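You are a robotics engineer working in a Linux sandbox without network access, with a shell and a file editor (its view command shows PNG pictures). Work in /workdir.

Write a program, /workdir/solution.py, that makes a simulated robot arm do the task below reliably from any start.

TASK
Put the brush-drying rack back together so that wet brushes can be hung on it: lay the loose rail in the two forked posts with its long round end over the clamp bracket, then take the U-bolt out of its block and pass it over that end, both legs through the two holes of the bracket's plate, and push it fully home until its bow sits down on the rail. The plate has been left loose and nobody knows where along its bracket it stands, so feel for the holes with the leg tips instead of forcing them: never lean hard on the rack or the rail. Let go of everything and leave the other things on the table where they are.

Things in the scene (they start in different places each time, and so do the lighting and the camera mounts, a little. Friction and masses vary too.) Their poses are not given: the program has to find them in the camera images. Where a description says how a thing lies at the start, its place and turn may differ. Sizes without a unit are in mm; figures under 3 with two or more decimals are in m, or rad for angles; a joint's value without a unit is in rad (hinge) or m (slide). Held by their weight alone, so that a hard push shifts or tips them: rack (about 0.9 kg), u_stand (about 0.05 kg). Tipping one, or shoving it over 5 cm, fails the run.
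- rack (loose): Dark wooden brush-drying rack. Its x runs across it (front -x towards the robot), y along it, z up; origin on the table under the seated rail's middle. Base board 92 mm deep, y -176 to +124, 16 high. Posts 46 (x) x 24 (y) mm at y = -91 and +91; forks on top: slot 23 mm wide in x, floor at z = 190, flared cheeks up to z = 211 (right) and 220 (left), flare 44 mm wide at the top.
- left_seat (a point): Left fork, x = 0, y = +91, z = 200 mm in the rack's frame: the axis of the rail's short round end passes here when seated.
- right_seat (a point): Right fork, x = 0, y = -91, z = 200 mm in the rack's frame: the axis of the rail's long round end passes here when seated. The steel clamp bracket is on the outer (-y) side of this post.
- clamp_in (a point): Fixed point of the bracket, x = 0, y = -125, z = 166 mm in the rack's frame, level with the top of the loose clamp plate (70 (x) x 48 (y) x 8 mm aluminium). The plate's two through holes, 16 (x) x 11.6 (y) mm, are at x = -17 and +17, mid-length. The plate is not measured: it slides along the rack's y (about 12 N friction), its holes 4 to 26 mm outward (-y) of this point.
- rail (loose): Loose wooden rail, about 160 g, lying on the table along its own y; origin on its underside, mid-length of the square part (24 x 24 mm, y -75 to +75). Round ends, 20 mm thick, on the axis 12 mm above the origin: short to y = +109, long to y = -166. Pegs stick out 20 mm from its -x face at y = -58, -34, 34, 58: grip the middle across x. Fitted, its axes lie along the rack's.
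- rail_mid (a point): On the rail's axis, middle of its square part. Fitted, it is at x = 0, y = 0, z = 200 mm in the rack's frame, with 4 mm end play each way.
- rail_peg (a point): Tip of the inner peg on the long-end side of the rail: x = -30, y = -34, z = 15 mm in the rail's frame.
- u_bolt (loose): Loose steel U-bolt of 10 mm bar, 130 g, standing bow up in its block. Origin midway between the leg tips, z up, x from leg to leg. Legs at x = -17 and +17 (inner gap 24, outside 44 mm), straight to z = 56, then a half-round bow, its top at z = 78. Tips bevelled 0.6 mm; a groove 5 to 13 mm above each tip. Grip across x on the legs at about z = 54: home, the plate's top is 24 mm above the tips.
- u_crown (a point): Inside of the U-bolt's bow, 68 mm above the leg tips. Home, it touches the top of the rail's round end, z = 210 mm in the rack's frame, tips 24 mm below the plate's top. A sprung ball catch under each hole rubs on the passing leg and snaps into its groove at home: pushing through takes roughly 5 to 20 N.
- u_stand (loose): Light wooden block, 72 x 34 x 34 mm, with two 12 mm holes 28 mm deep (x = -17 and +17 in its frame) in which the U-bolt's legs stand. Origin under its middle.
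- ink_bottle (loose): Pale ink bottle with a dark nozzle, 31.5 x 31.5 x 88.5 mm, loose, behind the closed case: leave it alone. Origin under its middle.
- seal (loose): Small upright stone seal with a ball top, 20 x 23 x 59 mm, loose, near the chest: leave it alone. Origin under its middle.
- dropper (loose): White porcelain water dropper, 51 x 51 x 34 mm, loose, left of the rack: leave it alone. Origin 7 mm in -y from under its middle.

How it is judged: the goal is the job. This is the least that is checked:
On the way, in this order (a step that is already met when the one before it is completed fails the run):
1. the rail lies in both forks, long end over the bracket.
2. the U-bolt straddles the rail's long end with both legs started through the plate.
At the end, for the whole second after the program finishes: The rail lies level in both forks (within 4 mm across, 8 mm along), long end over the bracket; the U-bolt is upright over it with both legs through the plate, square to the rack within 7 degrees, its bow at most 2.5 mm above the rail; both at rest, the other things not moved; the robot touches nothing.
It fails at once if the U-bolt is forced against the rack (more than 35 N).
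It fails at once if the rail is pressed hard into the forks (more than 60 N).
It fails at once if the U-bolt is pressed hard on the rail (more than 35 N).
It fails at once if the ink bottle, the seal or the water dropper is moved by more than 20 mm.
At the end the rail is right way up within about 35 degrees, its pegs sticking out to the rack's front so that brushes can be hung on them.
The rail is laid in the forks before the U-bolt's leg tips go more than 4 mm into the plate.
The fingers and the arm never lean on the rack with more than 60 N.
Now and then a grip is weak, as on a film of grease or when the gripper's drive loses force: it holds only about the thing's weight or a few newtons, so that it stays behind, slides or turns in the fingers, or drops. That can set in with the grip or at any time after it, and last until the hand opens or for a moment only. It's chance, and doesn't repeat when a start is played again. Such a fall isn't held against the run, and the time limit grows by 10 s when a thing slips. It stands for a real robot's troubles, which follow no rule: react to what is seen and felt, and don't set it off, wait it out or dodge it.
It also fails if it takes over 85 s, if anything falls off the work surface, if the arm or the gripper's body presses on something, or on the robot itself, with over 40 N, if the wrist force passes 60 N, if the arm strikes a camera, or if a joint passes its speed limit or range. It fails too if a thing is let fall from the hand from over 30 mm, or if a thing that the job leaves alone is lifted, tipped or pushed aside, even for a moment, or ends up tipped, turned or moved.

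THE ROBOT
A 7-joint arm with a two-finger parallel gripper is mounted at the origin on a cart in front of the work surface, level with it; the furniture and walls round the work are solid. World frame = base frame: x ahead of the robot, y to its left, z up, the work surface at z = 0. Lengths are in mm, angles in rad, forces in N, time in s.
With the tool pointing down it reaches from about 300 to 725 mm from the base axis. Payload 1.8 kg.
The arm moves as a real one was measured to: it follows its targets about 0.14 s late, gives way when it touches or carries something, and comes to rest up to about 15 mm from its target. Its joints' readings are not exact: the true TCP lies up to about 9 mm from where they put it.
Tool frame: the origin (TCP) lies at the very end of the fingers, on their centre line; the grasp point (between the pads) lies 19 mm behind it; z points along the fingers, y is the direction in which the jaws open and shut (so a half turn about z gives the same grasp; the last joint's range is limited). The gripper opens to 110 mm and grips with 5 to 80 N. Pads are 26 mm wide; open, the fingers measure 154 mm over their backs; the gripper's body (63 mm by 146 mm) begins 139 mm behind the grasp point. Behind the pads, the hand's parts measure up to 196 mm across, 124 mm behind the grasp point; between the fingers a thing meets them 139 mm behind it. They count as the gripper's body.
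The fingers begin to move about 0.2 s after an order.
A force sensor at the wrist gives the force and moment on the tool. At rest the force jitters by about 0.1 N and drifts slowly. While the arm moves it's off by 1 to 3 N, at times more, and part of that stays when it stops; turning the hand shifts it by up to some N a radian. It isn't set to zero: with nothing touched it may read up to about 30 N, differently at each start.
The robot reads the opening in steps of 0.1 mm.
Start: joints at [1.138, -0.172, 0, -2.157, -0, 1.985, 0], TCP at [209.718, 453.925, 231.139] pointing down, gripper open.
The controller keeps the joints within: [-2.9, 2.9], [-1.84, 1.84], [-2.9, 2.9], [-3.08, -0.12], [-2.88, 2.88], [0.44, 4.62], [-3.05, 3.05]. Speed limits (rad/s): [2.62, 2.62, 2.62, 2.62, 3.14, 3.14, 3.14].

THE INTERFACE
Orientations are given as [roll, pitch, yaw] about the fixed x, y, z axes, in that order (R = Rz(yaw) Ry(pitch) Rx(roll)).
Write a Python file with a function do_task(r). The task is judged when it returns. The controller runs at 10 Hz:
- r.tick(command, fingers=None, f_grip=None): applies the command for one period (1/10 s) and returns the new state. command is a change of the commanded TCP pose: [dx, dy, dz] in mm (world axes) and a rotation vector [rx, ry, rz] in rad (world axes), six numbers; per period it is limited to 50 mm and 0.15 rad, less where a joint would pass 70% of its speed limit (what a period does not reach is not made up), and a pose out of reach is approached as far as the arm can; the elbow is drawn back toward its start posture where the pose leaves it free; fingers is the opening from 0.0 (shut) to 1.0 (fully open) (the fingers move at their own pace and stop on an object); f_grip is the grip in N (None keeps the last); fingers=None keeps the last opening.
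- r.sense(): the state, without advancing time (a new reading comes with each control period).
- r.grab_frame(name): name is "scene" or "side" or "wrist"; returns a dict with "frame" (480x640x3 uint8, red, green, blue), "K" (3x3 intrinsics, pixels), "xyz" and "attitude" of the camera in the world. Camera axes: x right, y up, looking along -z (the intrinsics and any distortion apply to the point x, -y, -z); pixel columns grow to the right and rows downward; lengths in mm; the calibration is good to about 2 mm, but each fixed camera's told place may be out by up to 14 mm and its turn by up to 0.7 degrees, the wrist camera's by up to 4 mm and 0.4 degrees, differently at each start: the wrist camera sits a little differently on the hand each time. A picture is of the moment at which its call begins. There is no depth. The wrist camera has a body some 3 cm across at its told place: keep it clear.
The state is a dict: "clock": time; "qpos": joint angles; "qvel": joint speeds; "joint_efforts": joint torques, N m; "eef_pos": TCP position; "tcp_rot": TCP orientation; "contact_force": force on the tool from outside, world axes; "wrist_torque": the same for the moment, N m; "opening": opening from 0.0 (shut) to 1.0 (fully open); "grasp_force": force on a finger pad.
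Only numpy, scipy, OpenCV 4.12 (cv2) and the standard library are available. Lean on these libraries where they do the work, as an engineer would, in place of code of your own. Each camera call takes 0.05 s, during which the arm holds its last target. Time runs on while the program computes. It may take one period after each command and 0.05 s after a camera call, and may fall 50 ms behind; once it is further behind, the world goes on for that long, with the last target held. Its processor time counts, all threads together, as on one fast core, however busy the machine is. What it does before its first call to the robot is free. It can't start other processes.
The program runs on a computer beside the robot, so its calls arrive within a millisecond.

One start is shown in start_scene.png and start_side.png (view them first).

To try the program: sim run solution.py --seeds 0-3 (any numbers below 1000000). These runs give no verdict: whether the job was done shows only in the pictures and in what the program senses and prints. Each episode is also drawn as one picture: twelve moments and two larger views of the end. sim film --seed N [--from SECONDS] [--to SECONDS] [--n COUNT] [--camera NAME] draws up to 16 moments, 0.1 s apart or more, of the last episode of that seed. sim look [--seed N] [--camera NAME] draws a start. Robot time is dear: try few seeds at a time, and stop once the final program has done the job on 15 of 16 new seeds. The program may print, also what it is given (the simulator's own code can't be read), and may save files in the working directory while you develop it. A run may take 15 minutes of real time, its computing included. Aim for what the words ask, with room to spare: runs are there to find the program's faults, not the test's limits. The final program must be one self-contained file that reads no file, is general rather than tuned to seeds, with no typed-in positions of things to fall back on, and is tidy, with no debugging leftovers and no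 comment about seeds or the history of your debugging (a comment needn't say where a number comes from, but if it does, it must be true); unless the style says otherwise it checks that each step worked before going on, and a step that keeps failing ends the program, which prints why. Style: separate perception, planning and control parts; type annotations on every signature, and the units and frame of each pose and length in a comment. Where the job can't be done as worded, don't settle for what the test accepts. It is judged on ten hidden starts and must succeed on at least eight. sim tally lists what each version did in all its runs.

View /workdir/start_scene.png

View /workdir/start_side.png

```bash
cd /workdir; ls -la; sim --help; sim run --help; sim look --help; sim film --help; nproc; python3 -V
```

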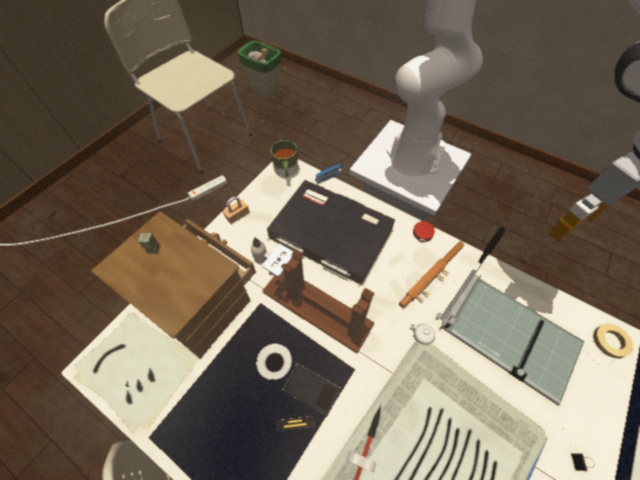

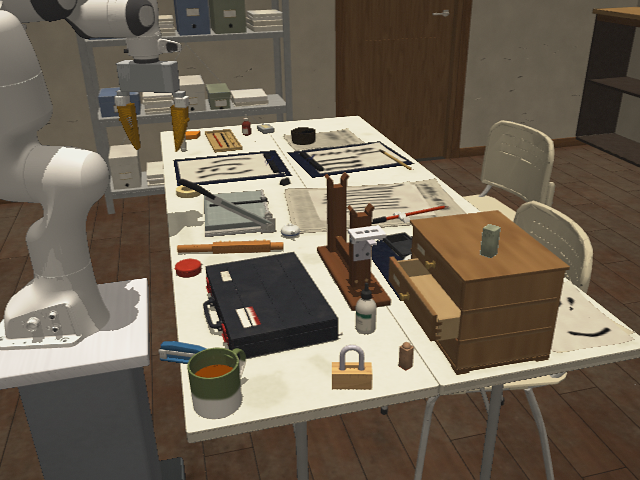

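```text
total 920
drwxr-xr-x  3 agent agent   4096 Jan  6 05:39 .
drwxr-xr-x 23 root  root    4096 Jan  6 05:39 ..
drwxr-xr-x  2 agent agent   4096 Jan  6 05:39 pics
-rw-r--r--  1 agent agent 497587 Jan  1  1970 start_scene.png
-rw-r--r--  1 agent agent 427850 Jan  1  1970 start_side.png
usage: sim [-h] {run,look,film,tally} ...

positional arguments:
  {run,look,film,tally}

options:
  -h, --help            show this help message and exit
usage: sim run [-h] [--seeds SEEDS] [--film] program

positional arguments:
  program

options:
  -h, --help     show this help message and exit
  --seeds SEEDS
  --film
usage: sim look [-h] [--seed SEED] [--camera CAMERA]

options:
  -h, --help       show this help message and exit
  --seed SEED
  --camera CAMERA
usage: sim film [-h] [--seed SEED] [--from START] [--to STOP] [--n N]
                [--camera CAMERA]

options:
  -h, --help       show this help message and exit
  --seed SEED
  --from START
  --to STOP
  --n N
  --camera CAMERA
4
Python 3.13.15
```

```bash
cd /workdir; for s in 0 1 2 3 4 5; do for c in scene side; do sim look --seed $s --camera $c; done; done; sim look --seed 0 --camera wrist; ls pics; sim tally
```

```text
picture: /workdir/pics/look_1.png
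picture: /workdir/pics/look_2.png
picture: /workdir/pics/look_3.png
picture: /workdir/pics/look_4.png
picture: /workdir/pics/look_5.png
picture: /workdir/pics/look_6.png
picture: /workdir/pics/look_7.png
picture: /workdir/pics/look_8.png
picture: /workdir/pics/look_9.png
picture: /workdir/pics/look_10.png
picture: /workdir/pics/look_11.png
picture: /workdir/pics/look_12.png
picture: /workdir/pics/look_13.png
look_1.png
look_10.png
look_11.png
look_12.png
look_13.png
look_2.png
look_3.png
look_4.png
look_5.png
look_6.png
look_7.png
look_8.png
look_9.png
no runs yet
```

```bash
cd /workdir; python3 -c "
import cv2,numpy as np
im=[cv2.imread(f'pics/look_{i}.png') for i in range(1,14)]
print(im[0].shape)
a=im[0:12:2];b=im[1:12:2]
cv2.imwrite('a.png',np.vstack([np.hstack(a[:3]),np.hstack(a[3:])]))
cv2.imwrite('b.png',np.vstack([np.hstack(b[:3]),np.hstack(b[3:])]))
"; python3 -c "import scipy, matplotlib"
```

View /workdir/a.png

View /workdir/b.png

View /workdir/pics/look_13.png

```text
(480, 640, 3)
Traceback (most recent call last):
  File "<string>", line 1, in <module>
    import scipy, matplotlib
ModuleNotFoundError: No module named 'matplotlib'
```

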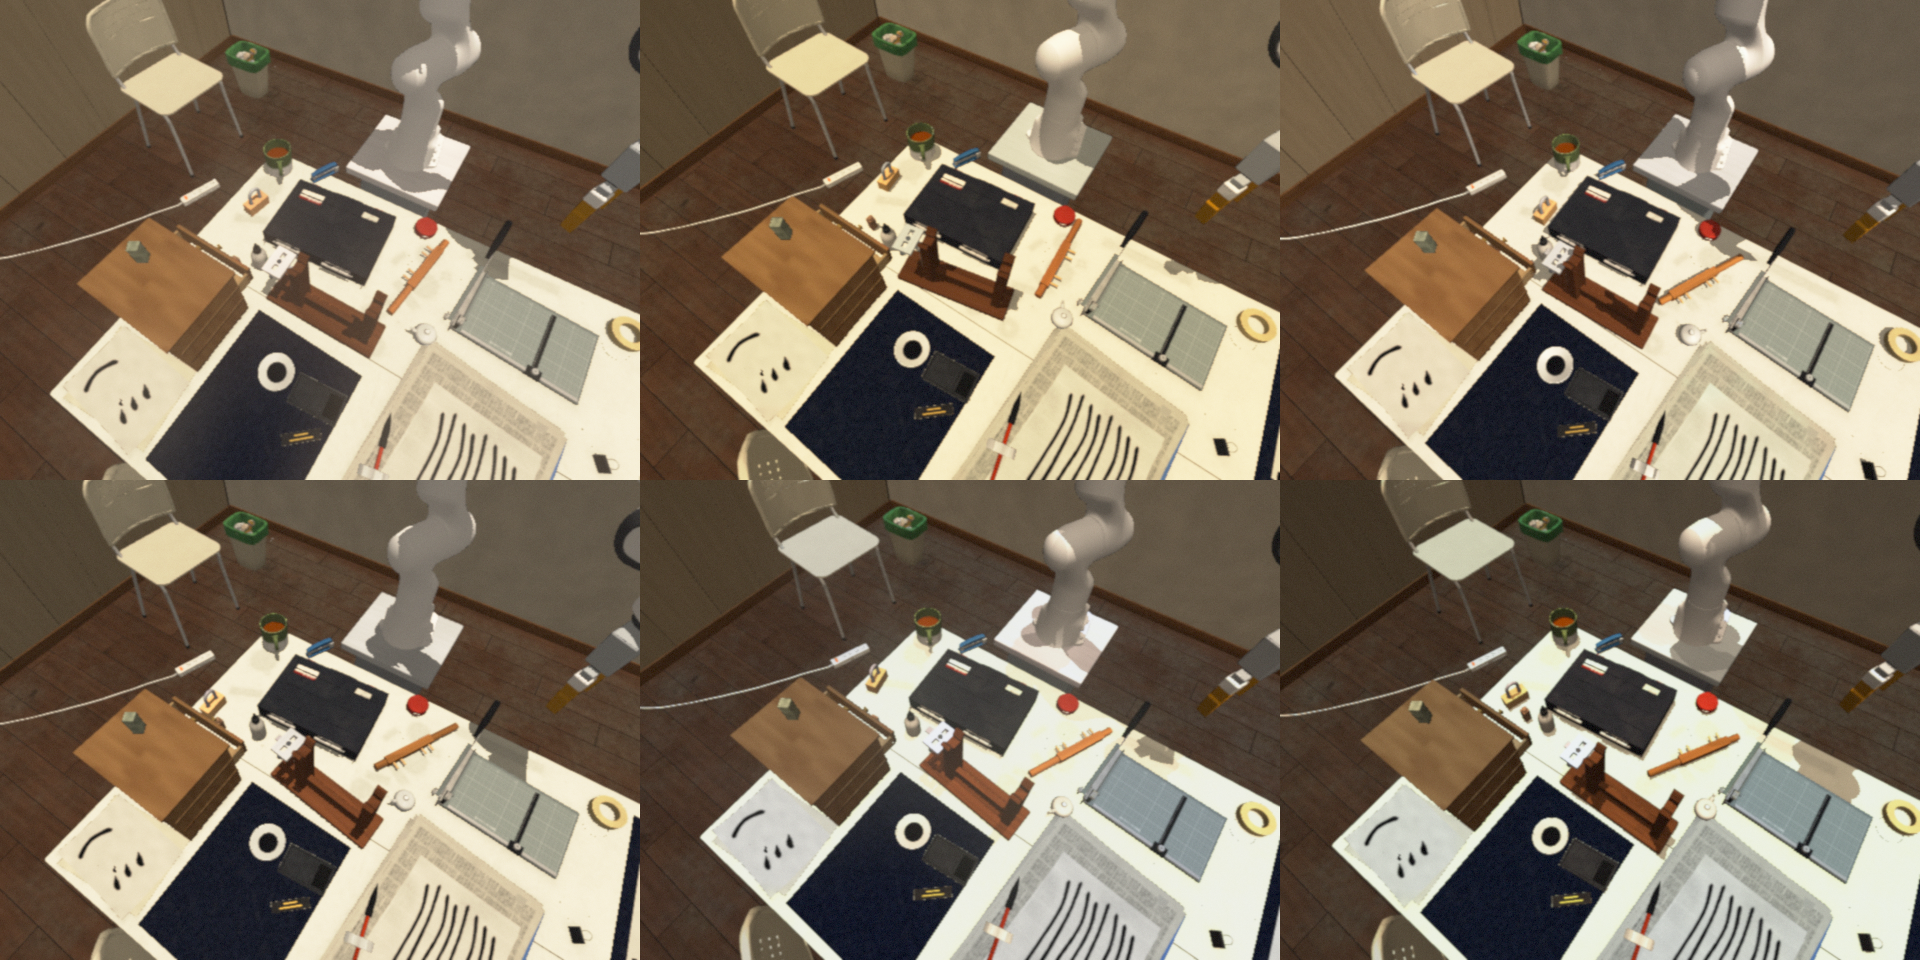

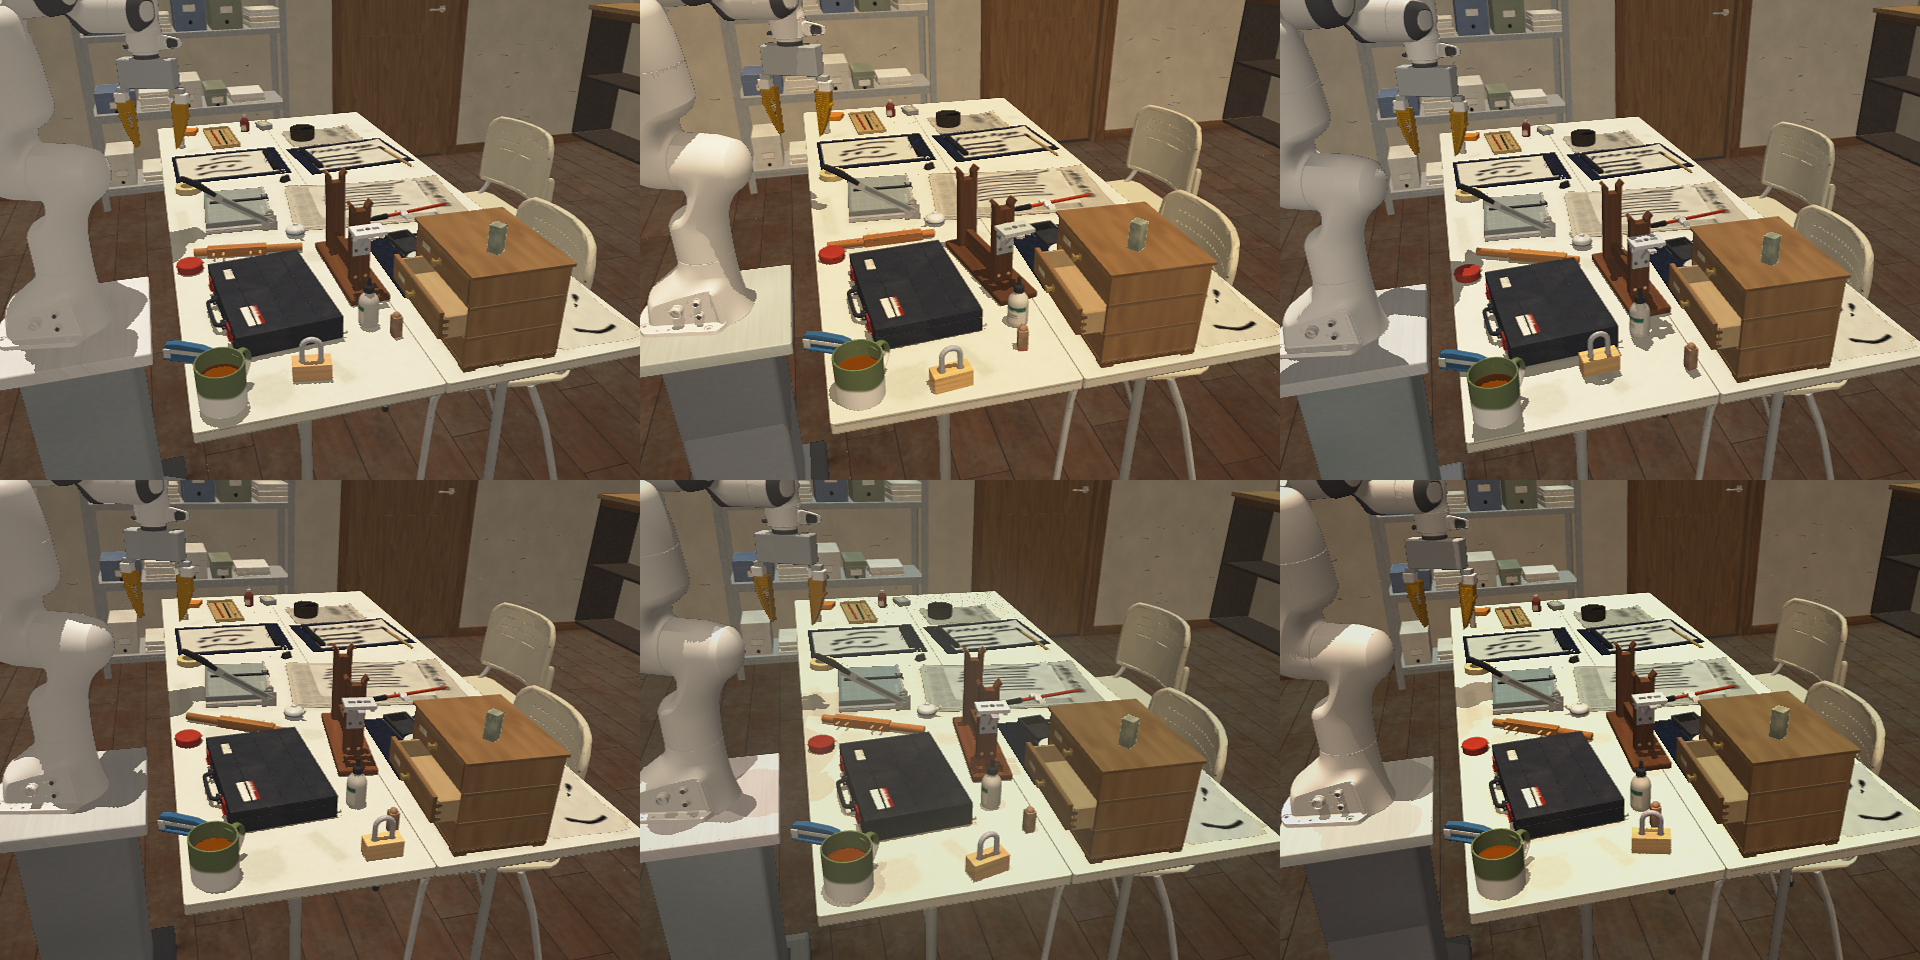

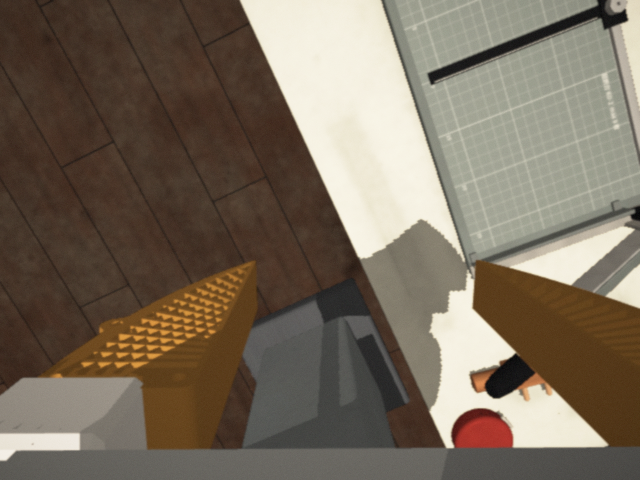

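```bash
cd /workdir; mkdir -p d; cat > p0.py <<'E'
import numpy as np, pickle, time
def do_task(r):
    s=r.sense(); 
    out={'s':s}
    for n in ('scene','side','wrist'):
        f=r.grab_frame(n); out[n]=f
    import os
    k=len([x for x in os.listdir('d') if x.startswith('st')])
    pickle.dump(out,open(f'd/st_{out["scene"]["xyz"][0]:.3f}.pkl','wb'))
    print(s)
    for n in ('scene','side','wrist'):
        print(n,{k:v for k,v in out[n].items() if k!='frame'})
E
sim run p0.py --seeds 0-1; ls d pics
```

```text
seed 0: ran (1.45 s)
  peaks (forces smoothed over 0.04 s; joint_speed as a share of its limit): {'wrist_N': 0.05, 'joint_speed': 0.0}
  printed:
    {'clock': 0.0, 'qpos': array([ 1.13799541e+00, -1.70823054e-01, -9.28316810e-04, -2.15615191e+00,
           -1.86030665e-07,  1.98518177e+00,  8.42254358e-06]), 'qvel': array([-0.00370964, -0.00177733, -0.0027157 , -0.00033811,  0.00173342,
            0.00586535,  0.00069263]), 'joint_efforts': array([ 1.05978407e-01, -2.71449626e+01,  1.74229465e-02,  2.50891193e+01,
            7.28591498e-01,  2.62946877e+00, -3.56317003e-02]), 'eef_pos': array([210.20685577, 453.92516988, 230.96415937]), 'tcp_rot': array([-3.14143502e+00,  1.47161707e-04,  1.13707228e+00]), 'contact_force': array([ 2.40748389,  4.57538373, -7.66046312]), 'wrist_torque': array([ 0.1092782 , -0.14049248, -0.05093029]), 'grasp_force': 0.0, 'opening': 1.0004343891402716}
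    scene {'K': array([[355.79331866,   0.        , 318.06378529],
           [  0.        , 355.79331866, 238.59433124],
           [  0.        ,   0.        ,   1.        ]]), 'xyz': array([887.71499162, 194.79425676, 878.20451887]), 'attitude': array([0.55577897, 0.00213131, 2.11487446])}
    side {'K': array([[610.96331555,   0.        , 316.19709253],
           [  0.        , 610.96331555, 238.58342701],
           [  0.        ,   0.        ,   1.        ]]), 'xyz': array([  225.13690569, -1182.05163312,   706.79271774]), 'attitude': array([ 1.11899014,  0.02725553, -0.25892483])}
    wrist {'K': array([[450.81134628,   0.        , 314.0629988 ],
           [  0.        , 450.81134628, 239.40370316],
           [  0.        ,   0.        ,   1.        ]]), 'xyz': array([214.77178645, 522.78462597, 453.04093688]), 'attitude': array([-0.20099199,  0.00115211, -0.43428079])}
seed 1: ran (1.45 s)
  peaks (forces smoothed over 0.04 s; joint_speed as a share of its limit): {'wrist_N': 0.05, 'joint_speed': 0.0}
  printed:
    {'clock': 0.0, 'qpos': array([ 1.13800078e+00, -1.70818130e-01, -9.35809337e-04, -2.15615726e+00,
            1.33165463e-06,  1.98519598e+00, -2.19673545e-06]), 'qvel': array([-0.00317089, -0.0004091 ,  0.00431334,  0.00284911,  0.00219589,
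            0.00306881,  0.00174814]), 'joint_efforts': array([ 1.06559326e-01, -2.71406400e+01,  1.95009725e-02,  2.50942649e+01,
            7.32442005e-01,  2.63112895e+00, -3.56993804e-02]), 'eef_pos': array([210.20816888, 453.92694358, 230.96041802]), 'tcp_rot': array([-3.14143236e+00,  1.43222059e-04,  1.13708027e+00]), 'contact_force': array([ 0.66703927, -4.39877974, -1.9763505 ]), 'wrist_torque': array([-0.04542548,  0.01253305, -0.05517813]), 'grasp_force': 0.0, 'opening': 1.0004343891402716}
    scene {'K': array([[355.79331866,   0.        , 318.06378529],
           [  0.        , 355.79331866, 238.59433124],
           [  0.        ,   0.        ,   1.        ]]), 'xyz': array([907.34701607, 215.51587246, 873.21197537]), 'attitude': array([ 0.51664654, -0.00334235,  2.15565751])}
    side {'K': array([[610.96331555,   0.        , 316.19709253],
           [  0.        , 610.96331555, 238.58342701],
           [  0.        ,   0.        ,   1.        ]]), 'xyz': array([  242.94239574, -1177.89163288,   730.95668456]), 'attitude': array([ 1.08188724,  0.01229733, -0.24632068])}
    wrist {'K': array([[450.81134628,   0.        , 314.0629988 ],
           [  0.        , 450.81134628, 239.40370316],
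           [  0.        ,   0.        ,   1.        ]]), 'xyz': array([214.77474155, 522.7829124 , 453.04020369]), 'attitude': array([-0.20099199,  0.00115211, -0.43428079])}
2 run
d:
st_887.715.pkl
st_907.347.pkl

pics:
look_1.png
look_10.png
look_11.png
look_12.png
look_13.png
look_2.png
look_3.png
look_4.png
look_5.png
look_6.png
look_7.png
look_8.png
look_9.png
```

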